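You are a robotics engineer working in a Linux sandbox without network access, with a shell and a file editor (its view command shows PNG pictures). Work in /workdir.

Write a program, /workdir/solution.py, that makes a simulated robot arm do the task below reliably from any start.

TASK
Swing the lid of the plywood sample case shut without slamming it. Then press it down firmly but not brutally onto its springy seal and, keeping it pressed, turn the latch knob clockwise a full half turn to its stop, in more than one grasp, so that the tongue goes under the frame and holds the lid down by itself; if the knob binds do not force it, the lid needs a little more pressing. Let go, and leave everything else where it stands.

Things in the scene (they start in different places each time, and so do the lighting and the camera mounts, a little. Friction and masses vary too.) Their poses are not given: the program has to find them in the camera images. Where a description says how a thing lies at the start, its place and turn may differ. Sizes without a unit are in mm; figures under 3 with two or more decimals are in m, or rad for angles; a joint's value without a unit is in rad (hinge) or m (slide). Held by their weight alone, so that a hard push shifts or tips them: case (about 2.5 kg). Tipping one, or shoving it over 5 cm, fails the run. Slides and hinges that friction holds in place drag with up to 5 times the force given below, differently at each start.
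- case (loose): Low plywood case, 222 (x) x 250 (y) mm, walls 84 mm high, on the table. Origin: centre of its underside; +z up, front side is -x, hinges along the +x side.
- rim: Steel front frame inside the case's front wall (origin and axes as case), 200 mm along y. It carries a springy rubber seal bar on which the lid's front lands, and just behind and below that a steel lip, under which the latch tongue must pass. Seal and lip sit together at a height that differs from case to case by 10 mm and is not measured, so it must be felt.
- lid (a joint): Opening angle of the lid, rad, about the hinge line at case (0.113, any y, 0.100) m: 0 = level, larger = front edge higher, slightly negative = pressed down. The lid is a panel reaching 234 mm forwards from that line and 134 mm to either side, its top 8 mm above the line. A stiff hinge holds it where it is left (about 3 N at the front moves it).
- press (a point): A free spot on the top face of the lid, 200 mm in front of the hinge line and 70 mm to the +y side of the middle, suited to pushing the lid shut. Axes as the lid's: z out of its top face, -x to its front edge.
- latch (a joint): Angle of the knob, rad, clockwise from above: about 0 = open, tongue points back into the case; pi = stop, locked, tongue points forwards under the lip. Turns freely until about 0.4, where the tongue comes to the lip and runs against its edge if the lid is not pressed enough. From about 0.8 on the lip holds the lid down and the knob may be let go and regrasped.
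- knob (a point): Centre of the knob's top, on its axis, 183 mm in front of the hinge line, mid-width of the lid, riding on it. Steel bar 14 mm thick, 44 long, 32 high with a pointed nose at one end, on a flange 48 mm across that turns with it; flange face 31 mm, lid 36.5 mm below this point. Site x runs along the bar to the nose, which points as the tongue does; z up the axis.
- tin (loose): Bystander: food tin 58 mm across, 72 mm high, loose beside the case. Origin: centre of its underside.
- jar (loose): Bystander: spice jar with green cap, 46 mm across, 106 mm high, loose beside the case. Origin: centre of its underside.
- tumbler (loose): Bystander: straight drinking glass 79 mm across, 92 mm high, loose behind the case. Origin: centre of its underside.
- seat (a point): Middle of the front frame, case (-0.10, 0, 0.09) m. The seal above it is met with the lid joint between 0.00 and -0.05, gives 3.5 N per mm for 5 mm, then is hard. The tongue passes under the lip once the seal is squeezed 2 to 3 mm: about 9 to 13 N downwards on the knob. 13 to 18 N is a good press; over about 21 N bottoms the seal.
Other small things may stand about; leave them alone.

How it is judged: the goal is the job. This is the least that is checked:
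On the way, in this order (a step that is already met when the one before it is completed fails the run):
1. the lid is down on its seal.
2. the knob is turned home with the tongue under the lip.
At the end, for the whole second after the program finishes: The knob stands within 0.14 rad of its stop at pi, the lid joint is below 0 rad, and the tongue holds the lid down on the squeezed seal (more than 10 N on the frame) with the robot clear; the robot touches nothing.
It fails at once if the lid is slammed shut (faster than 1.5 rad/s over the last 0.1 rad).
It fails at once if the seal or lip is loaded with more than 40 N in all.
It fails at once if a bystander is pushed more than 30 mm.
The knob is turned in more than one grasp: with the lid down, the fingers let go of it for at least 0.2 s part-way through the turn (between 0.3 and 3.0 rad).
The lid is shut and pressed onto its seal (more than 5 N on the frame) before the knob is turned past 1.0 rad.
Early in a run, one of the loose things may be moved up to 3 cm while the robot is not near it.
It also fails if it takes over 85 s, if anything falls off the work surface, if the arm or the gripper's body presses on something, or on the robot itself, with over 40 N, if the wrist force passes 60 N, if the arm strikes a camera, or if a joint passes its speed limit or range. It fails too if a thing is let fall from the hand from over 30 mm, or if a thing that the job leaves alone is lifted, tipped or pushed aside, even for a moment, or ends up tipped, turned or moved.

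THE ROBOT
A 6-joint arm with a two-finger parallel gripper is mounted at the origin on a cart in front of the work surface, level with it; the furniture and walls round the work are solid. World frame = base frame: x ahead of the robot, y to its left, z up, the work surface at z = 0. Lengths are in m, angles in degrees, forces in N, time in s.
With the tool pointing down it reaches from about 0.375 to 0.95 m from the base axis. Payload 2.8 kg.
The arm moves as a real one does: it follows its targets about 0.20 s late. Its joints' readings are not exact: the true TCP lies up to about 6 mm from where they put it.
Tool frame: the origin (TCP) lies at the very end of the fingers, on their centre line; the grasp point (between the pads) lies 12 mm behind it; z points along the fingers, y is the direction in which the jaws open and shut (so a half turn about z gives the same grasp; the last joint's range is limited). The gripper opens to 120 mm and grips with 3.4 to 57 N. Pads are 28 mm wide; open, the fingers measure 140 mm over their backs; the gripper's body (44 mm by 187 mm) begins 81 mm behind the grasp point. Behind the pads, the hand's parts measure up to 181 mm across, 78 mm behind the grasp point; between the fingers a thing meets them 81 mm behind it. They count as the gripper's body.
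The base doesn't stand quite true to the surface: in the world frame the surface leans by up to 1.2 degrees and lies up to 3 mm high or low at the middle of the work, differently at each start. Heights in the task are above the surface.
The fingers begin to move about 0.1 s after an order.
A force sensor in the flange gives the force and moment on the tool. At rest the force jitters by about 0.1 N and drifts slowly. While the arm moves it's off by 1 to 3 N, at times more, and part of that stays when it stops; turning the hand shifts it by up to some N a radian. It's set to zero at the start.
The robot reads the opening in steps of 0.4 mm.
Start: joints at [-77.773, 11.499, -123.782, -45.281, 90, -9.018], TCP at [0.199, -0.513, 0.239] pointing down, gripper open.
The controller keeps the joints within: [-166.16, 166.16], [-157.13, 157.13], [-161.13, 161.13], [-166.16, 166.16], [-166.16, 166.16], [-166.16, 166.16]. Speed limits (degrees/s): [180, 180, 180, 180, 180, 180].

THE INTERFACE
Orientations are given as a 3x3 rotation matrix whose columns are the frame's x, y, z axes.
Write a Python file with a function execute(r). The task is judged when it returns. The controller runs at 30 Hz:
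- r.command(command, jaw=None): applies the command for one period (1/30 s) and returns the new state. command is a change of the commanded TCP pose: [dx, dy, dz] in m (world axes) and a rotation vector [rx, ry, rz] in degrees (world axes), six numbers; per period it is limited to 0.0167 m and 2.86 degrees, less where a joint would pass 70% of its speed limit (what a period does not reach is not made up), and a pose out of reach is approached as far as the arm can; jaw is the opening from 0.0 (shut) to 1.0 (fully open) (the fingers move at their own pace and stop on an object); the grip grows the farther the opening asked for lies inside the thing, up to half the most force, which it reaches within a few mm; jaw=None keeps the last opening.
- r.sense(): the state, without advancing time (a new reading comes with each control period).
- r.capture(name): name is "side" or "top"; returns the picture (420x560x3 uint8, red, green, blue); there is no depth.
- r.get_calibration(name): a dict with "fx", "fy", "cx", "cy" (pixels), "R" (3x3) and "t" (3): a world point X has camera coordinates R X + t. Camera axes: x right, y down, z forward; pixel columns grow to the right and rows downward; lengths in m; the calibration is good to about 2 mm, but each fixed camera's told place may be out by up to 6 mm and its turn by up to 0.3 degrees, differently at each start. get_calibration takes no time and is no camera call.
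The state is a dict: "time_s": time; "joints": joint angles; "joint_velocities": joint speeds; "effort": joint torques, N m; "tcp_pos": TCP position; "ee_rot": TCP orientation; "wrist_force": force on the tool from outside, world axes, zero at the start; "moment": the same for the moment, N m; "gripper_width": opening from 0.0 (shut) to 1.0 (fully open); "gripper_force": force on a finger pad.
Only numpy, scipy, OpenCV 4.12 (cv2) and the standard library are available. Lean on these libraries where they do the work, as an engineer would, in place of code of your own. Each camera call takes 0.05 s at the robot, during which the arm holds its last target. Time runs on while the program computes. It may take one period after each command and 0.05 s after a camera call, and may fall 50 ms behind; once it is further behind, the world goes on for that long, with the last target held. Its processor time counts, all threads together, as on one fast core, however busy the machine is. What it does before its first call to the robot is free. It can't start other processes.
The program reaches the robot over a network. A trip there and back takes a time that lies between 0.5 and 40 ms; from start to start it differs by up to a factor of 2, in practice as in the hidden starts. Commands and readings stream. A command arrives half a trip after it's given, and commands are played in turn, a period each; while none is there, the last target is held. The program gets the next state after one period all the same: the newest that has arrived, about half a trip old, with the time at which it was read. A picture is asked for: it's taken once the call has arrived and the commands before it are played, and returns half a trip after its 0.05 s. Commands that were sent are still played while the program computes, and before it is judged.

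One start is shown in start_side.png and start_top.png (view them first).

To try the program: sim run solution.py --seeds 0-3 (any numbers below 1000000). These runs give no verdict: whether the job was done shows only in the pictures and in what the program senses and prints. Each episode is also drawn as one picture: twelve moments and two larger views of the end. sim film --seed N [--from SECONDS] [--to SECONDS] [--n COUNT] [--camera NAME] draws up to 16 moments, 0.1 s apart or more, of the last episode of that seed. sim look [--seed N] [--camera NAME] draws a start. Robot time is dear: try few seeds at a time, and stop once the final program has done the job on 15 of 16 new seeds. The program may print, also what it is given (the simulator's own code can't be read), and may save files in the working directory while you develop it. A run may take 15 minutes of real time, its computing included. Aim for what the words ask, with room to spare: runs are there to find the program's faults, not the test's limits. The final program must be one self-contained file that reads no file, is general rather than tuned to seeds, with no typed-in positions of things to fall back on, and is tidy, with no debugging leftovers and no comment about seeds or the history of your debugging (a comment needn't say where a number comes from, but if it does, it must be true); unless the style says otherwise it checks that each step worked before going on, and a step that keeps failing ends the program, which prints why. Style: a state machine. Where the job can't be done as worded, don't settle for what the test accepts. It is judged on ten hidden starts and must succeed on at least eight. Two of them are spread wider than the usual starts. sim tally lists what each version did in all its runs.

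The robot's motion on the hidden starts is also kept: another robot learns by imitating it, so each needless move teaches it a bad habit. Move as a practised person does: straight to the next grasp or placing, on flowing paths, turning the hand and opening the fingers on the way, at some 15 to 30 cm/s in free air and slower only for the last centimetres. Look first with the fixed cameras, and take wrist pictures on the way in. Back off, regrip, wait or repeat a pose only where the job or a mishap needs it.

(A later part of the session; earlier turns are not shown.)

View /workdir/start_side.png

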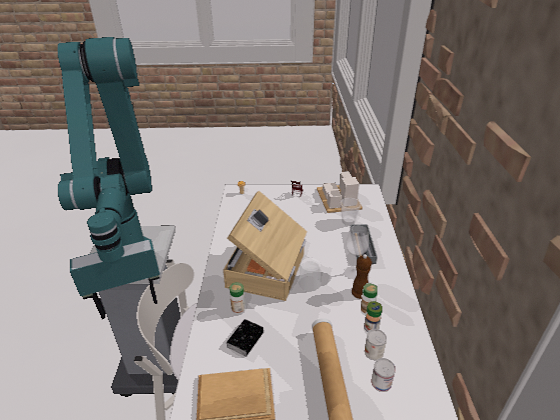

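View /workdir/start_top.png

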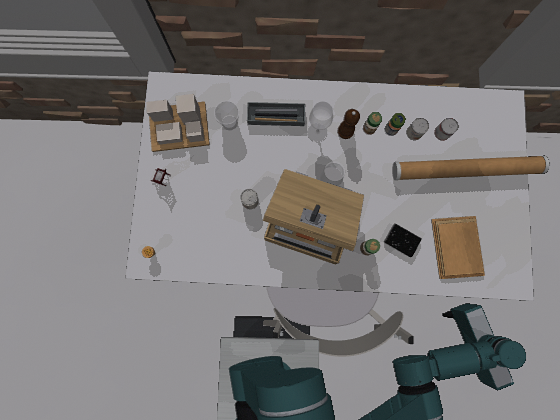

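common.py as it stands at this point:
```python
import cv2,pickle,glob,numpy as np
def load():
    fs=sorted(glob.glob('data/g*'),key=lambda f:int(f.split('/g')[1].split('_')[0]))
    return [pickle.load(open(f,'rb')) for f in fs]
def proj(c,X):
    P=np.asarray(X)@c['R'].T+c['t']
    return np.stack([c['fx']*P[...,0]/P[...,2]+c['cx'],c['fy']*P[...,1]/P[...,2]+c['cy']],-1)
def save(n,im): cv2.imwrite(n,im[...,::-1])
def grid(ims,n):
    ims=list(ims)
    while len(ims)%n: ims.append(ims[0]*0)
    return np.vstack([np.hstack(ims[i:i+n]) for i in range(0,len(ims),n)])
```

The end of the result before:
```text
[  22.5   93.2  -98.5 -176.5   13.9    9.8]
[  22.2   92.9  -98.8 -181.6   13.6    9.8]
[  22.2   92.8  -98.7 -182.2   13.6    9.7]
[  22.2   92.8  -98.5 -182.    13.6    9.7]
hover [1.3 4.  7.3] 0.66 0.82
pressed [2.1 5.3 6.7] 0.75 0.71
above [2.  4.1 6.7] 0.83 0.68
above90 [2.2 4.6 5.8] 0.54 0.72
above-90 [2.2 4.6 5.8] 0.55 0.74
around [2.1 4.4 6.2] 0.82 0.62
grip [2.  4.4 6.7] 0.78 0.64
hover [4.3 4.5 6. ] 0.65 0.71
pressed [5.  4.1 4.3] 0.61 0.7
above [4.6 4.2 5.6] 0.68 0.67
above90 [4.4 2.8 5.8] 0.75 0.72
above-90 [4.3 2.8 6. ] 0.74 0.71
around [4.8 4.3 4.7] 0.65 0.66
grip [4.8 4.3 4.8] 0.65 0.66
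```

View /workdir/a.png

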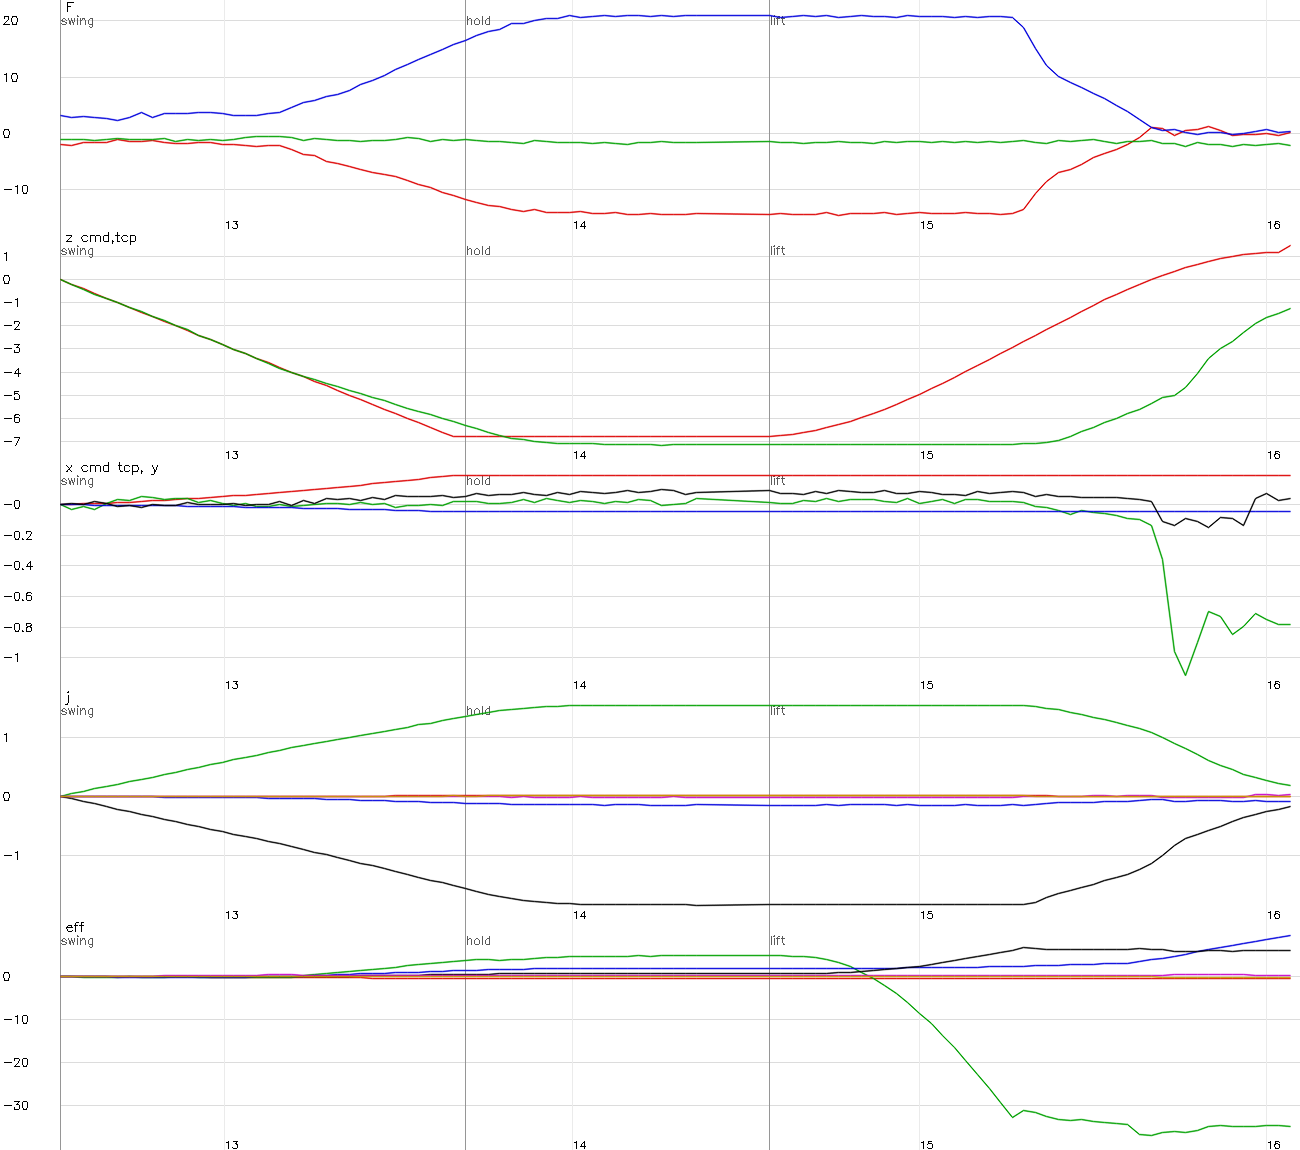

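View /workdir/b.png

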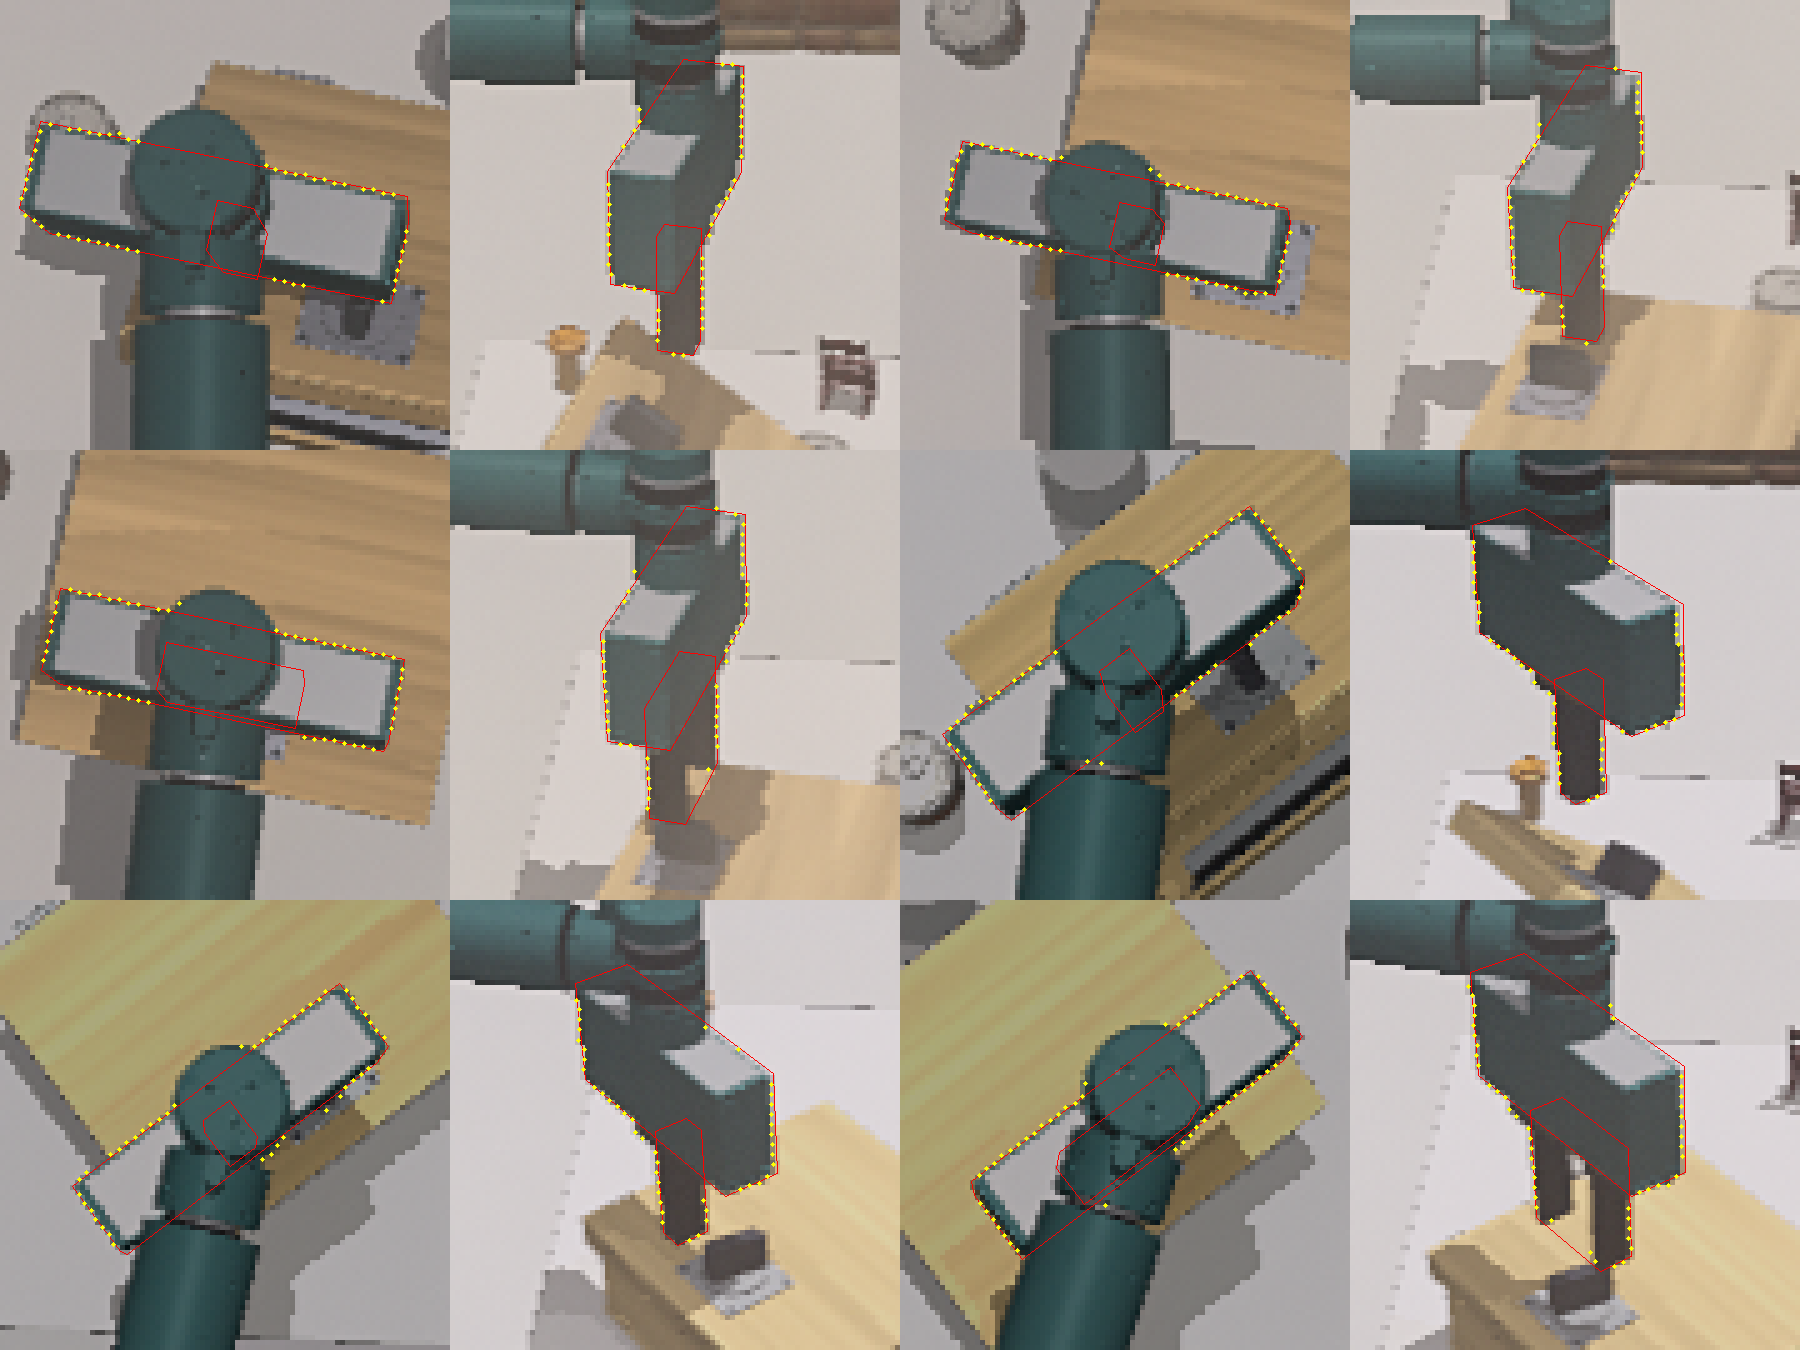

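```bash
cd /workdir; cat > solution.py <<'E'
"""Shut the lid of the sample case, press it onto its seal and lock the latch in two grasps.

The case and the robot's own hand are both located by fitting their outlines in the two fixed
cameras, so that camera and joint errors cancel. The seal, a binding tongue and the knob's stop
are felt with the wrist sensor. Units are m, rad, N and s.
"""
from collections import deque
from itertools import product

import cv2
import numpy as np
from scipy.interpolate import BPoly
from scipy.ndimage import map_coordinates, maximum_filter
from scipy.optimize import least_squares
from scipy.spatial.transform import Rotation

cv2.setNumThreads(1)

# ---- Robot ----
DT = 1 / 30
LAG = 0.2
START_TCP = np.array([0.199, -0.513, 0.239])
START_YAW = np.radians(-77.773 + 9.018)        # joint 1 minus joint 6
DOWN = np.diag([1.0, -1.0, -1.0])
UP = np.array([0.0, 0.0, 1.0])
JAW_SPAN = 0.120
PAD_HALF_WIDTH = 0.014
WRIST_RANGE = np.radians(160)
MAX_SPIN = np.radians(82)                      # per second
MAX_FORCE = 45.0
TIME_LIMIT = 78.0

# ---- Case: the hinge in the case frame, the rest in the lid frame, whose origin is the hinge ----
HINGE = np.array([0.113, 0.0, 0.100])
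LID_TOP = 0.008
PRESS_SPOT = np.array([-0.200, 0.070, LID_TOP])
KNOB_TOP = np.array([-0.183, 0.0, LID_TOP + 0.0365])
KNOB_GRIP = KNOB_TOP - [0.0, 0.0, 0.025]       # fingertips 6 mm above the flange
BAR_THICKNESS = 0.014

# ---- Handling ----
JAW_ENTER, JAW_CLEAR, JAW_GRIP = 0.044, 0.076, 0.006
SEAL_FELT = 4.0                                # rise over the hinge's drag that marks the seal
SQUEEZE, SQUEEZE_STEP = 13.0, 2.0              # press on the knob over the hinge's drag
BIND_TORQUE, STOP_TORQUE = 0.30, 0.25          # N m
LIP_HOLDS = 1.0                                # knob angle from which it is safe to let go
HOME_TOLERANCE = 0.08
MAX_TRIES = 3

# ---- Vision ----
CAMERAS = ("top", "side")
WOOD = 0.14                                    # least yellowness of plywood over the table's


def box(xs, ys, zs):
    return np.array(list(product(xs, ys, zs)), float)


LID_BOX = box((-0.233, 0.0), (-0.1335, 0.1335), (-0.014, LID_TOP))
PLATE = box((-0.213, -0.153), (-0.035, 0.035), (0.010,))
CASE_BOX = box((-0.111, 0.111), (-0.125, 0.125), (0.0, 0.084))
HAND_BOXES = np.vstack([box((-0.022, 0.022), (-0.093, 0.093), (-0.182, -0.0985)),
                        box((-0.0137, 0.0137), (-0.010, 0.010), (-0.093, 0.0))])


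class Failure(Exception):
    """A step cannot be completed."""


def rot_y(angle):
    c, s = np.cos(angle), np.sin(angle)
    return np.array([[c, 0, s], [0, 1, 0], [-s, 0, c]])


def rot_z(angle):
    c, s = np.cos(angle), np.sin(angle)
    return np.array([[c, -s, 0], [s, c, 0], [0, 0, 1]])


def bezier(*points):
    return BPoly(np.array(points)[:, None], [0, 1])(np.linspace(0, 1, 60))


# ======================================= Vision =======================================

class Case:
    """x, y, z, yaw, lid angle, lean about x and y, then each camera's error in pixels."""

    PRIOR = np.array([np.inf, np.inf, 0.003, np.inf, np.inf, 0.008, 0.008, 1.3, 1.3, 1.3, 1.3])
    SCALE = np.array([0.003] * 3 + [0.02] * 4 + [1.0] * 4)

    def __init__(self, params):
        self.params = np.pad(np.asarray(params, float), (0, 11 - len(params)))
        self.origin, (self.yaw, self.lid) = self.params[:3], self.params[3:5]
        self.rot = Rotation.from_rotvec([*self.params[5:7], 0]).as_matrix() @ rot_z(self.yaw)

    def moved(self, dx=0.0, dy=0.0, dyaw=0.0, dlid=0.0):
        return Case(self.params + np.pad([dx, dy, 0, dyaw, dlid], (0, 6)))

    def lid_rot(self, angle):
        return self.rot @ rot_y(angle)

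    def on_lid(self, points, angle):
        return points @ self.lid_rot(angle).T + self.rot @ HINGE + self.origin

    def corners(self):
        return np.vstack([self.on_lid(LID_BOX, self.lid), CASE_BOX @ self.rot.T + self.origin,
                          self.on_lid(PLATE, self.lid)])


class View:
    """One picture and its calibration."""

    def __init__(self, name, image, calibration):
        self.index = CAMERAS.index(name)
        self.cal = calibration
        self.focal = np.array([calibration["fx"], calibration["fy"]])
        self.centre = np.array([calibration["cx"], calibration["cy"]])
        self.red, green, blue = cv2.split(image.astype(np.float32))
        yellow = ((self.red + green) / 2 - blue) / ((self.red + green + blue) / 3 + 10)
        h, w = yellow.shape
        self.yellow = yellow - np.median(yellow[h // 3:3 * h // 4:3, w // 3:2 * w // 3:3])
        self.wood = (self.yellow > WOOD).astype(np.uint8)

    def project(self, points, case):
        p = points @ self.cal["R"].T + self.cal["t"]
        return p[:, :2] / p[:, 2:] * self.focal + self.centre + case.params[7:].reshape(2, 2)[self.index]

    def unproject(self, pixel, height):
        eye = -self.cal["R"].T @ self.cal["t"]
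        ray = self.cal["R"].T @ np.append((pixel - self.centre) / self.focal, 1.0)
        return eye + ray * (height - eye[2]) / ray[2]


class Outline:
    """Points along the silhouette of two boxes (corners 0-15) and of a hole (any further ones)."""

    def __init__(self, uv):
        parts = [p for p in np.split(np.arange(len(uv)), [8, 16]) if len(p)]
        hulls = [p[cv2.convexHull(uv[p].astype(np.float32), returnPoints=False)[:, 0]] for p in parts]
        sides = []
        for hull in hulls:
            edge = uv[np.roll(hull, -1)] - uv[hull]
            length = np.linalg.norm(edge, axis=1) + 1e-9
            sides.append((edge[:, ::-1] * [1, -1] / length[:, None], length))
        weights, normals = [], []
        for k, hull in enumerate(hulls):
            for i, j, normal, length in zip(hull, np.roll(hull, -1), *sides[k]):
                t = np.arange(2, length - 1.5, 2.0) / length
                w = np.zeros((len(t), len(uv)))
                w[:, i], w[:, j] = 1 - t, t
                if k < 2:
                    beyond = (((w @ uv + normal)[:, None] - uv[hulls[1 - k]]) * sides[1 - k][0]).sum(2)
                    w = w[beyond.max(1) > 2]
                weights.append(w)
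                normals.append(np.tile(normal if k < 2 else -normal, (len(w), 1)))
        self.weights, self.normals = np.vstack(weights), np.vstack(normals)
        self.points = self.weights @ uv

    def profiles(self, image, offsets):
        """Image values at these distances outwards from each point."""
        p = self.points[:, None] + offsets[None, :, None] * self.normals[:, None]
        return map_coordinates(image, [p[..., 1], p[..., 0]], order=1)

    def errors(self, uv, offsets):
        """How far the outline with corners uv lies outside the edges found at these offsets."""
        error = ((self.weights @ uv - self.points) * self.normals).sum(1) - offsets
        return error[np.isfinite(offsets)]


def wood_edges(view, outline, reach):
    """Offset of the nearest step from wood to background for each outline point, or NaN."""
    offsets = np.arange(-reach - 2, reach + 2.01, 0.5)
    v = outline.profiles(view.yellow, offsets)
    inner, here, ahead, outer = v[:, :-8], v[:, 4:-4], v[:, 5:-3], v[:, 8:]
    level = (inner + outer) / 2
    step = (inner > WOOD) & (outer < inner / 2) & (outer > -0.2) & (here >= level) & (ahead < level)
    at = np.where(step, offsets[4:-4] + 0.5 * (here - level) / np.maximum(here - ahead, 1e-6), np.inf)
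    at = at[np.arange(len(at)), abs(at).argmin(1)]
    return np.where(np.isfinite(at), at, np.nan)


def hand_edges(view, outline, reach):
    """Offset of the strongest step from the dark hand to a brighter background, or NaN."""
    offsets = np.arange(-reach - 1, reach + 1.01, 0.25)
    v = outline.profiles(view.red, offsets) + 20
    contrast = np.where(v[:, 8:] > 100, v[:, 8:] / v[:, :-8], 0)
    start = contrast.argmax(1)
    ramp = np.take_along_axis(v, start[:, None] + np.arange(9), 1)
    ramp = np.minimum.accumulate(ramp[:, ::-1], 1)[:, ::-1]
    bright = (ramp - ramp[:, :1]) / (ramp[:, -1:] - ramp[:, :1] + 1e-6)
    return np.where(contrast.max(1) > 1.35, offsets[start] + 2 - 0.25 * (bright.sum(1) - 0.5), np.nan)


def fit_outline(views, project, find_edges, params, scale, prior, reaches):
    """Pull a model onto the pictures' edges. Returns its parameters and each view's share matched."""
    for reach in reaches:
        outlines = [Outline(uv) for uv in project(params)]
        edges = [find_edges(view, outline, reach) for view, outline in zip(views, outlines)]
        soft = max(reach / 4, 0.6)

        def residuals(p):
            e = np.concatenate([o.errors(uv, at) for o, uv, at in zip(outlines, project(p), edges)])
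            return np.append(np.sign(e) * soft * np.sqrt(np.log1p((e / soft) ** 2)), 3 * p / prior)

        params = least_squares(residuals, params, x_scale=scale, max_nfev=4).x
    return params, [np.mean(abs(at) < 1.0) for at in edges]


def guess_case(views):
    """Rough pose of the case: the best match of its silhouette to a broad patch of wood in reach."""
    top = views[0]
    density = cv2.GaussianBlur(top.wood[::4, ::4].astype(np.float32), (0, 0), 7)
    peaks = np.argwhere((density == maximum_filter(density, 15)) & (density > 0.3))
    spots = [top.unproject(4.0 * peak[::-1], 0.13) for peak in peaks]
    guesses = [Case([*spot[:2], 0, yaw, lid]) for spot in spots if np.hypot(*spot[:2]) < 0.9
               for yaw in np.radians(np.arange(-80, 81, 10)) for lid in (0.25, 0.5, 0.75, 1.0)]

    def match(case):
        score = 0.0
        for view in views:
            uv = view.project(case.corners(), case) / 2
            mask = np.zeros_like(view.wood[::2, ::2])
            for part in (uv[:8], uv[8:16]):
                cv2.fillConvexPoly(mask, cv2.convexHull((8 * part).astype(np.int32)), 1, shift=3)
            ring = cv2.dilate(mask, np.ones((7, 7))) - mask
            wood = view.wood[::2, ::2].copy()
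            score += cv2.mean(wood, mask)[0] - cv2.mean(wood, ring)[0]
        return score

    return max(guesses, key=match, default=None)


def slide_case(views, case):
    """The shift and turn near a guess that best puts wood inside its outline and none outside."""
    shifts = np.array(list(product(np.arange(-7, 8) * 0.006, repeat=2)))
    best, best_score = case, -np.inf
    for dyaw in (0.0, -0.1, 0.1, -0.2, 0.2):
        turned = case.moved(dyaw=dyaw)
        score = 0.0
        for view in views:
            outline = Outline(view.project(turned.corners(), turned))
            hinge = turned.origin + HINGE[2] * UP
            flow = view.project(hinge + np.pad(shifts, ((0, 0), (0, 1))), turned) - view.project(hinge[None], turned)
            for side in (1, -1):
                p = (outline.points - 2.5 * side * outline.normals)[None, ::2] + flow[:, None]
                p = p.astype(np.float32)
                score += side * cv2.remap(view.wood, p[..., 0], p[..., 1], cv2.INTER_NEAREST).mean(1)
        if score.max() > best_score:
            best, best_score = turned.moved(*shifts[score.argmax()]), score.max()
    return best


def fit_case(views, guess, reaches):
    """Exact pose of the case near a guess, or None if the pictures do not bear it out."""
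    def project(params):
        case = Case(params)
        corners = case.corners()
        return [view.project(corners, case) for view in views]

    params, matched = fit_outline(views, project, wood_edges, guess.params, Case.SCALE, Case.PRIOR, reaches)
    return Case(params) if np.mean(matched) > 0.45 else None


def fit_hand(views, case, state, guess):
    """Where the cameras see the shut hand minus where the joints put it, or None."""
    corners = HAND_BOXES @ state["ee_rot"].T + state["tcp_pos"]
    offset, matched = fit_outline(views, lambda o: [view.project(corners + o, case) for view in views],
                                  hand_edges, guess, 0.003, 0.03, (6, 3, 1.5))
    return offset if min(matched) > 0.3 and np.linalg.norm(offset) < 0.025 else None


# ======================================= Motion =======================================

class Arm:
    """Keeps the commanded pose and the wrist readings since the last tare."""

    def __init__(self, robot):
        self.robot = robot
        self.pos, self.rot = START_TCP.copy(), rot_z(START_YAW) @ DOWN
        self.state = None
        self.readings = deque([np.zeros(6)], maxlen=60)
        self.zero = np.zeros(6)
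        self.guarded = True

    def step(self, pos=None, rot=None, jaw=None):
        """One control period towards a pose; jaw is the opening in m."""
        move = np.zeros(3) if pos is None else pos - self.pos
        turn = np.zeros(3) if rot is None else Rotation.from_matrix(rot @ self.rot.T).as_rotvec()
        move = move * 0.015 / max(np.linalg.norm(move), 0.015)
        turn = turn * 0.049 / max(np.linalg.norm(turn), 0.049)
        self.state = self.robot.command([*move, *np.degrees(turn)], None if jaw is None else jaw / JAW_SPAN)
        self.pos = self.pos + move
        self.rot = Rotation.from_rotvec(turn).as_matrix() @ self.rot
        self.readings.append(np.append(self.state["wrist_force"], self.state["moment"]))
        if self.guarded and np.linalg.norm(self.wrench(2)[:3]) > MAX_FORCE:
            raise Failure("the wrist force is too high")
        if self.guarded and self.state["time_s"] > TIME_LIMIT:
            raise Failure("out of time")

    def wrench(self, count=3):
        """Force and moment, as the median of the latest readings."""
        return np.median(list(self.readings)[-count:], axis=0) - self.zero

    def tare(self, count=7):
        self.zero = self.zero + self.wrench(count)

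    @property
    def opening(self):
        return self.state["gripper_width"] * JAW_SPAN

    def glide(self, path, speed, rot=None, end_speed=0.0, accel=0.6):
        """Yield the poses, a period apart, that run along a path while turning to rot."""
        along = np.append(0, np.cumsum(np.linalg.norm(np.diff(path, axis=0), axis=1)))
        start = self.rot
        turn = np.zeros(3) if rot is None else Rotation.from_matrix(rot @ start.T).as_rotvec()
        speed = min(speed, MAX_SPIN * along[-1] / max(np.linalg.norm(turn), 1e-6))
        s = v = 0.0
        while s < along[-1]:
            v = min(v + accel * DT, speed, np.sqrt(end_speed ** 2 + accel * (along[-1] - s)))
            s = min(s + v * DT, along[-1])
            yield (np.array([np.interp(s, along, axis) for axis in path.T]),
                   Rotation.from_rotvec(turn * s / along[-1]).as_matrix() @ start)


# ==================================== State machine ====================================

class Job:
    """Each state is a method that does one step, checks it and returns the next state."""

    def __init__(self, robot):
        self.robot = robot
        self.arm = Arm(robot)
        self.calibration = {name: robot.get_calibration(name) for name in CAMERAS}
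        self.case = None
        self.hand_offset = np.zeros(3)
        self.drag = 0.0            # the hinge's drag, as a force on the knob
        self.squeeze = SQUEEZE
        self.frame = None          # axes of the shut lid
        self.knob = 0.0            # commanded knob angle
        self.half_turns = 0        # by which the hand has been wound back against the knob
        self.goal = None           # knob angle at which the present grasp ends
        self.tries = {}

    def run(self):
        state = self.look
        try:
            while state:
                state = state()
        except Failure as why:
            print(f"Stopped in '{state.__name__}': {why}.")
            self.withdraw()

    # ---- Helpers ----

    def retry(self, state, why):
        self.tries[why] = self.tries.get(why, 0) + 1
        if self.tries[why] > MAX_TRIES:
            raise Failure(why)
        print(f"Trying again: {why}.")
        return state

    def views(self):
        return [View(name, self.robot.capture(name), self.calibration[name]) for name in CAMERAS]

    def locate(self, views, guess, reaches):
        """Update the poses of the case and of the hand beside it. Returns whether both were seen."""
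        case = fit_case(views, guess, reaches)
        offset = None if case is None else fit_hand(views, case, self.robot.sense(), self.hand_offset)
        if case is not None:
            self.case = case
        if offset is not None:
            self.hand_offset = offset
        return offset is not None

    def pushing_point(self, angle):
        """TCP position that puts the front edge of the shut fingers on the press spot."""
        return self.case.on_lid(PRESS_SPOT, angle) + PAD_HALF_WIDTH * self.case.rot[:, 0] - self.hand_offset

    def hover_point(self):
        """Above the press spot, higher than the lid's edge and the knob."""
        tops = self.case.on_lid(np.vstack([LID_BOX, KNOB_TOP - [0.022, 0, 0]]), self.case.lid)
        return np.append(self.pushing_point(self.case.lid)[:2], tops[:, 2].max() + 0.04)

    def hand_rot(self):
        return self.frame @ rot_z(self.half_turns * np.pi - self.knob) @ DOWN

    def knob_reached(self):
        """The knob's angle according to the hand that holds it."""
        behind = Rotation.from_matrix(self.arm.state["ee_rot"] @ self.hand_rot().T).as_rotvec()
        return self.knob - behind @ self.frame[:, 2]

    def pressing(self):
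        return self.arm.wrench()[:3] @ self.frame[:, 2]

    def torque(self):
        """The knob's resistance to being turned clockwise."""
        return self.arm.wrench(2)[3:] @ self.frame[:, 2]

    def comply(self, sink=0.0, jaw=None):
        """One period on the knob: sink along its axis, turn to self.knob and yield sideways."""
        axis = self.frame[:, 2]
        side = self.arm.wrench()[:3] - self.pressing() * axis
        load = np.linalg.norm(side)
        give = side / max(load, 1e-6) * np.clip(0.0004 * (load - 3.0), 0.0, 0.006)
        self.arm.step(self.arm.pos + (give - sink * axis) * DT, self.hand_rot(), jaw)

    def sink_speed(self, slack=0.0):
        """Speed that builds up the press. It never lifts: the joints stick when they reverse."""
        return np.clip(0.0005 * (self.drag + self.squeeze - slack - self.pressing()), 0.0, 0.008)

    def knob_held(self):
        return abs(self.arm.opening - BAR_THICKNESS) < 0.004 and self.arm.state["gripper_force"] > 10

    def let_go(self, opening):
        for _ in range(30):
            self.arm.step(jaw=opening)
            if self.arm.opening > 0.5 * opening:
                return
        raise Failure("the fingers do not open")

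    def rise(self, height):
        for pose in self.arm.glide(bezier(self.arm.pos, self.arm.pos + height * UP), 0.18):
            self.arm.step(*pose)

    def withdraw(self):
        """Leave the scene as it is after a failure."""
        if self.arm.state is not None:
            self.arm.guarded = False
            for _ in range(10):
                self.arm.step(jaw=JAW_ENTER if self.frame is not None else None)
            self.rise(0.06)

    # ---- States ----

    def look(self):
        views = self.views()
        guess = guess_case(views)
        self.case = guess and fit_case(views, slide_case(views, guess), (10, 6, 4, 2, 2))
        return self.approach if self.case else self.retry(self.look, "the case is not found")

    def approach(self):
        """Sweep over to the lid, shutting the fingers and lining them up with the case."""
        start, end = self.arm.pos, self.hover_point()
        first, second = start + 0.3 * (end - start), start + 0.9 * (end - start)
        first[2], second[2] = max(start[2], end[2] + 0.03), max(start[2], end[2] + 0.05)
        for pose in self.arm.glide(bezier(start, first, second, end), 0.29, self.case.rot @ DOWN):
            self.arm.step(*pose, jaw=0.0)
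        return self.aim

    def aim(self):
        """Look again from close by, as the case may have been moved."""
        for _ in range(4):
            self.arm.step()
        views = self.views()
        if self.locate(views, slide_case(views, self.case), (5, 3, 2)):
            return self.swing
        return self.retry(self.aim, "the case and the hand are not seen together")

    def swing(self):
        """Push the lid along its arc to just short of the highest the seal can be."""
        arm, case = self.arm, self.case
        arm.tare(5)
        meet = max(case.lid, 0.03)
        path = np.vstack([bezier(arm.pos, self.pushing_point(meet + 0.12), self.pushing_point(meet)),
                          [self.pushing_point(angle) for angle in np.linspace(meet, 0.015, 40)[1:]]])
        for pose in arm.glide(path, 0.14, case.rot @ DOWN, end_speed=0.009, accel=0.4):
            arm.step(*pose)
            if arm.wrench()[2] > 30:
                raise Failure("the lid is blocked")
        self.drag = max(arm.wrench(15)[2], 2.5) * PRESS_SPOT[0] / KNOB_TOP[0]
        return self.feel_seal

    def feel_seal(self):
        """Creep on until the seal pushes back, then sight the knob from there."""
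        arm = self.arm
        sliding = self.drag * KNOB_TOP[0] / PRESS_SPOT[0]
        while arm.wrench()[2] < sliding + SEAL_FELT:
            if arm.pos[2] < self.pushing_point(-0.12)[2]:
                raise Failure("the seal is not felt")
            arm.step(arm.pos - 0.009 * DT * UP)
        tip = self.case.rot.T @ (arm.pos + self.hand_offset - self.case.on_lid(np.zeros(3), 0.0))
        felt = np.arctan2(tip[2] - LID_TOP, -PRESS_SPOT[0])
        if not self.locate(self.views(), self.case.moved(dlid=felt - self.case.lid), (4, 2, 2)):
            return self.retry(self.feel_seal, "the shut lid is not seen")
        if self.case.lid > 0.02:
            self.drag += SEAL_FELT / 2
            return self.retry(self.feel_seal, "the lid is not down")
        # The fingers rest on the lid, which fixes their height better than the cameras do.
        self.frame = self.case.lid_rot(self.case.lid)
        tip = self.frame.T @ (self.robot.sense()["tcp_pos"] + self.hand_offset
                              - self.case.on_lid(PRESS_SPOT, self.case.lid))
        self.hand_offset[2] -= tip[2] - PAD_HALF_WIDTH * abs(self.case.lid)
        return self.straddle

    def straddle(self):
        """Hop over the knob and come down with a finger on either side of the bar."""
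        arm, axis = self.arm, self.frame[:, 2]
        start = arm.pos
        grip = self.case.on_lid(KNOB_GRIP, self.case.lid + 0.008) - self.hand_offset
        over = grip + 0.032 * axis
        lifted = start + ((over - start) @ axis) * axis
        path = np.vstack([bezier(start, lifted + 0.022 * axis, over + 0.034 * axis, over),
                          np.linspace(over, grip, 10)[1:]])
        for pos, rot in arm.glide(path, 0.16, self.hand_rot()):
            arm.step(pos, rot, JAW_ENTER if pos[2] > start[2] + 0.012 else None)
            if np.linalg.norm((pos - grip)[:2]) < 0.01 and arm.wrench()[2] > 10:
                self.rise(0.04)
                return self.retry(self.straddle, "a finger landed on the knob")
        return self.grasp

    def grasp(self):
        """Shut the fingers gently on the bar."""
        arm = self.arm
        for jaw in np.linspace(arm.opening, BAR_THICKNESS + 0.008, 7)[1:]:
            arm.step(jaw=jaw)
        arm.tare(3)
        for tick in range(30):
            self.comply(jaw=max(BAR_THICKNESS + 0.008 - 0.002 * (tick + 1), JAW_GRIP))
            if self.knob_held():
                break
        else:
            self.let_go(JAW_ENTER)
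            return self.retry(self.grasp, "the bar is not between the pads")
        if self.half_turns:
            self.goal = np.pi + 2 * HOME_TOLERANCE
        else:
            wrist = np.radians(arm.state["joints"][5]) - self.knob
            self.goal = max(np.clip(np.pi / 2, np.pi - WRIST_RANGE - wrist, WRIST_RANGE - wrist), LIP_HOLDS)
        return self.press

    def press(self):
        """Squeeze the seal through the knob."""
        start = self.arm.pos
        while self.pressing() < self.drag + self.squeeze - 1.0:
            if start[2] - self.arm.pos[2] > 0.025:
                raise Failure("the lid does not push back")
            self.comply(self.sink_speed(-1.0), JAW_GRIP)
        return self.turn

    def turn(self):
        """Turn clockwise under the press, slower where the tongue meets the lip and near the stop."""
        speed, free = 0.0, deque([self.torque()], maxlen=15)
        while self.knob < self.goal:
            limit = np.interp(self.knob, [0.6, 0.9, np.pi - 0.45, np.pi - 0.06], [0.6, 1.2, 1.2, 0.15])
            speed = min(speed + 4.0 * DT, limit, np.sqrt(6.0 * (self.goal - self.knob)))
            self.knob = min(self.knob + speed * DT, self.goal)
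            self.comply(self.sink_speed(2.0))
            if abs(self.knob_reached() - np.pi) < HOME_TOLERANCE and self.torque() > np.median(free) + STOP_TORQUE:
                return self.release
            if self.torque() > BIND_TORQUE + max(np.median(free), 0.0):
                return self.ease
            if not self.knob_held():
                raise Failure("the knob slipped from the fingers")
            free.append(self.torque())
        if self.half_turns:
            raise Failure("the knob's stop is not felt")
        return self.regrasp

    def ease(self):
        """The knob binds: take the torque off it and press a little harder."""
        back = self.knob_reached() - 0.08
        while self.knob > back:
            self.knob = max(self.knob - MAX_SPIN * DT, back)
            self.comply()
        for _ in range(round(LAG / DT)):
            self.comply()
        self.squeeze += SQUEEZE_STEP
        return self.retry(self.press, "the knob binds")

    def regrasp(self):
        """Let go while the lip holds the lid, and wind the hand back half a turn round the bar."""
        arm = self.arm
        for _ in range(3):
            self.comply()
        self.let_go(JAW_CLEAR)
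        start, angle, speed = arm.pos, 0.0, 0.0
        while angle < np.pi:
            speed = min(speed + 6.0 * DT, MAX_SPIN, np.sqrt(10.0 * (np.pi - angle)))
            angle = min(angle + speed * DT, np.pi)
            self.half_turns = angle / np.pi
            arm.step(start, self.hand_rot(), JAW_CLEAR if angle < np.pi - 0.3 else JAW_ENTER)
        return self.grasp

    def release(self):
        """Let go of the locked knob and lift clear."""
        self.knob = max(self.knob_reached(), self.knob - MAX_SPIN * DT)
        self.comply(jaw=JAW_ENTER)
        self.let_go(JAW_ENTER)
        self.rise(0.08)
        return self.verify

    def verify(self):
        case = fit_case(self.views(), self.case, (4, 2))
        if case is None:
            return self.retry(self.verify, "the locked case is not seen")
        if case.lid > self.case.lid + 0.03:
            raise Failure("the lid has come up again")
        print(f"Locked: knob stopped at {self.knob:.2f} rad, lid at {case.lid:.3f} rad.")
        return None


def execute(r):
    Job(r).run()
E
cat > t2.py <<'E'
from common import *; import solution as S,time,sys
np.set_printoptions(precision=4,suppress=True,linewidth=170)
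for d in load():
    t=time.time();V=[S.View(n,d[n],d[n+'_cal']) for n in S.CAMERAS];t0=time.time()
    g=S.guess_case(V);t1=time.time();s=S.slide_case(V,g);t2=time.time();c=S.fit_case(V,s,(10,6,4,2,2))
    print(c and c.params,np.diff([t,t0,t1,t2,time.time()]).round(2))
rng=np.random.default_rng(0)
for f in sorted(glob.glob('logs/e1*')):
    L,I=pickle.load(open(f,'rb'));i=I[1];p=I[0]['p'];c0=S.Case(np.r_[p[:5],0,0,p[5:]])
    V=[S.View(n,i['im'][n],i['cal'][n]) for n in S.CAMERAS]
    for k in range(6):
        a=rng.uniform(0,6.3);t=time.time()
        c=S.fit_case(V,S.slide_case(V,c0.moved(.033*np.cos(a),.033*np.sin(a),rng.uniform(-.2,.2))),(5,3,2))
        print(c and (c.params-c0.params)[:7],S.fit_hand(V,c,i['s'],np.zeros(3)),round(time.time()-t,2))
E
python t2.py
```

```text
[ 0.5388 -0.0836  0.0009  0.0048  0.6687  0.0019  0.0001  0.2843 -0.8409 -0.9453 -0.4299] [0.02 0.07 0.02 0.09]
[ 0.5839  0.0561 -0.0018 -0.0907  0.4769 -0.0006  0.0032 -0.6219  0.9853  1.0588  1.3657] [0.01 0.07 0.02 0.08]
[ 0.5265 -0.0721  0.0007  0.067   0.5745  0.0023 -0.0009  0.2824 -0.3153 -0.319  -0.6408] [0.01 0.09 0.02 0.08]
[ 0.5383 -0.0012 -0.0009 -0.2147  0.3564 -0.0001 -0.001  -0.2072  0.4348  0.5114  0.4976] [0.01 0.07 0.02 0.08]
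[ 0.6    -0.0105  0.0003  0.0866  0.3645  0.0019 -0.0009  0.2579 -0.2153 -0.26   -0.6775] [0.01 0.08 0.02 0.08]
[ 0.5932  0.0973 -0.0004 -0.2042  0.5992 -0.0005  0.0018  0.1565  0.1462  0.0541  0.0153] [0.01 0.07 0.02 0.08]
[ 0.5756  0.0044  0.0009  0.0583  0.7511  0.0006  0.0007  0.5775  0.5452  0.6589 -0.9298] [0.01 0.07 0.02 0.08]
[ 0.5211 -0.0048 -0.0008 -0.2801  0.696  -0.001   0.0017 -0.2976  0.2296  0.2432  0.8918] [0.01 0.07 0.02 0.08]
[ 0.5806  0.0845  0.0011 -0.3651  0.4528  0.0017 -0.0017  0.2198 -0.8454 -0.9243 -0.7138] [0.01 0.07 0.02 0.08]
[ 0.5382 -0.017   0.0003  0.6588  0.6393  0.0002  0.0023  0.2034 -1.5788 -1.987  -0.1242] [0.01 0.07 0.02 0.09]
[ 0.5317  0.0072  0.0013 -0.2323  0.5637  0.0016  0.0003  0.6369 -0.354  -0.4001 -1.1564] [0.01 0.07 0.02 0.08]
[ 0.6219  0.0384  0.0003 -0.6082  0.4663 -0.0015 -0.0018  0.1624 -1.017  -1.1216 -0.1375] [0.   0.07 0.02 0.07]
[ 0.542   0.1121  0.0008  0.3597  0.3808  0.0011  0.0007  0.0644 -0.9922 -1.187  -0.2739] [0.   0.07 0.02 0.08]
[ 0.5389 -0.0502 -0.0002 -0.2671  0.3941 -0.0004 -0.0013  0.2694  0.8616  0.9817 -0.4097] [0.01 0.07 0.02 0.08]
[ 0.5795  0.0443 -0.0016  0.4093  0.5899 -0.002  -0.001  -0.5785 -0.2316 -0.2771  1.497 ] [0.01 0.07 0.02 0.07]
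[ 0.5404  0.1519 -0.0006 -0.1285  0.565   0.0027 -0.     -0.2118 -0.1014 -0.145   0.238 ] [0.01 0.07 0.02 0.08]
[-0.0001  0.0003  0.0001 -0.0002 -0.0023  0.0014  0.0004] [0.0013 0.004  0.0073] 0.08
[-0.      0.0003  0.0001 -0.0003 -0.0024  0.0013  0.0004] [0.0013 0.004  0.0073] 0.08
[-0.      0.0003  0.0001 -0.0003 -0.0024  0.0013  0.0004] [0.0013 0.004  0.0073] 0.08
[-0.      0.0003  0.0001 -0.0003 -0.0024  0.0013  0.0004] [0.0013 0.004  0.0073] 0.08
[-0.0001  0.0002  0.0001 -0.0003 -0.0021  0.0013  0.0003] [0.0013 0.004  0.0074] 0.08
[-0.      0.0003  0.0001 -0.0003 -0.0024  0.0013  0.0004] [0.0013 0.004  0.0073] 0.08
[-0.0003  0.      0.0002  0.0006 -0.0038  0.0003  0.0021] [0.0041 0.0044 0.0065] 0.08
[-0.0004  0.0001  0.0002  0.0004 -0.0043  0.0003  0.0021] [0.0042 0.0044 0.0064] 0.08
[-0.0004  0.0001  0.0002  0.0009 -0.004   0.0003  0.0021] [0.0041 0.0045 0.0065] 0.08
[-0.0003  0.      0.0002  0.0007 -0.004   0.0004  0.0021] [0.0041 0.0044 0.0065] 0.08
[-0.0003  0.      0.0002  0.0004 -0.0041  0.0003  0.0021] [0.0042 0.0044 0.0064] 0.08
[-0.0003  0.      0.0002  0.0004 -0.0043  0.0003  0.0021] [0.0042 0.0044 0.0064] 0.08
```

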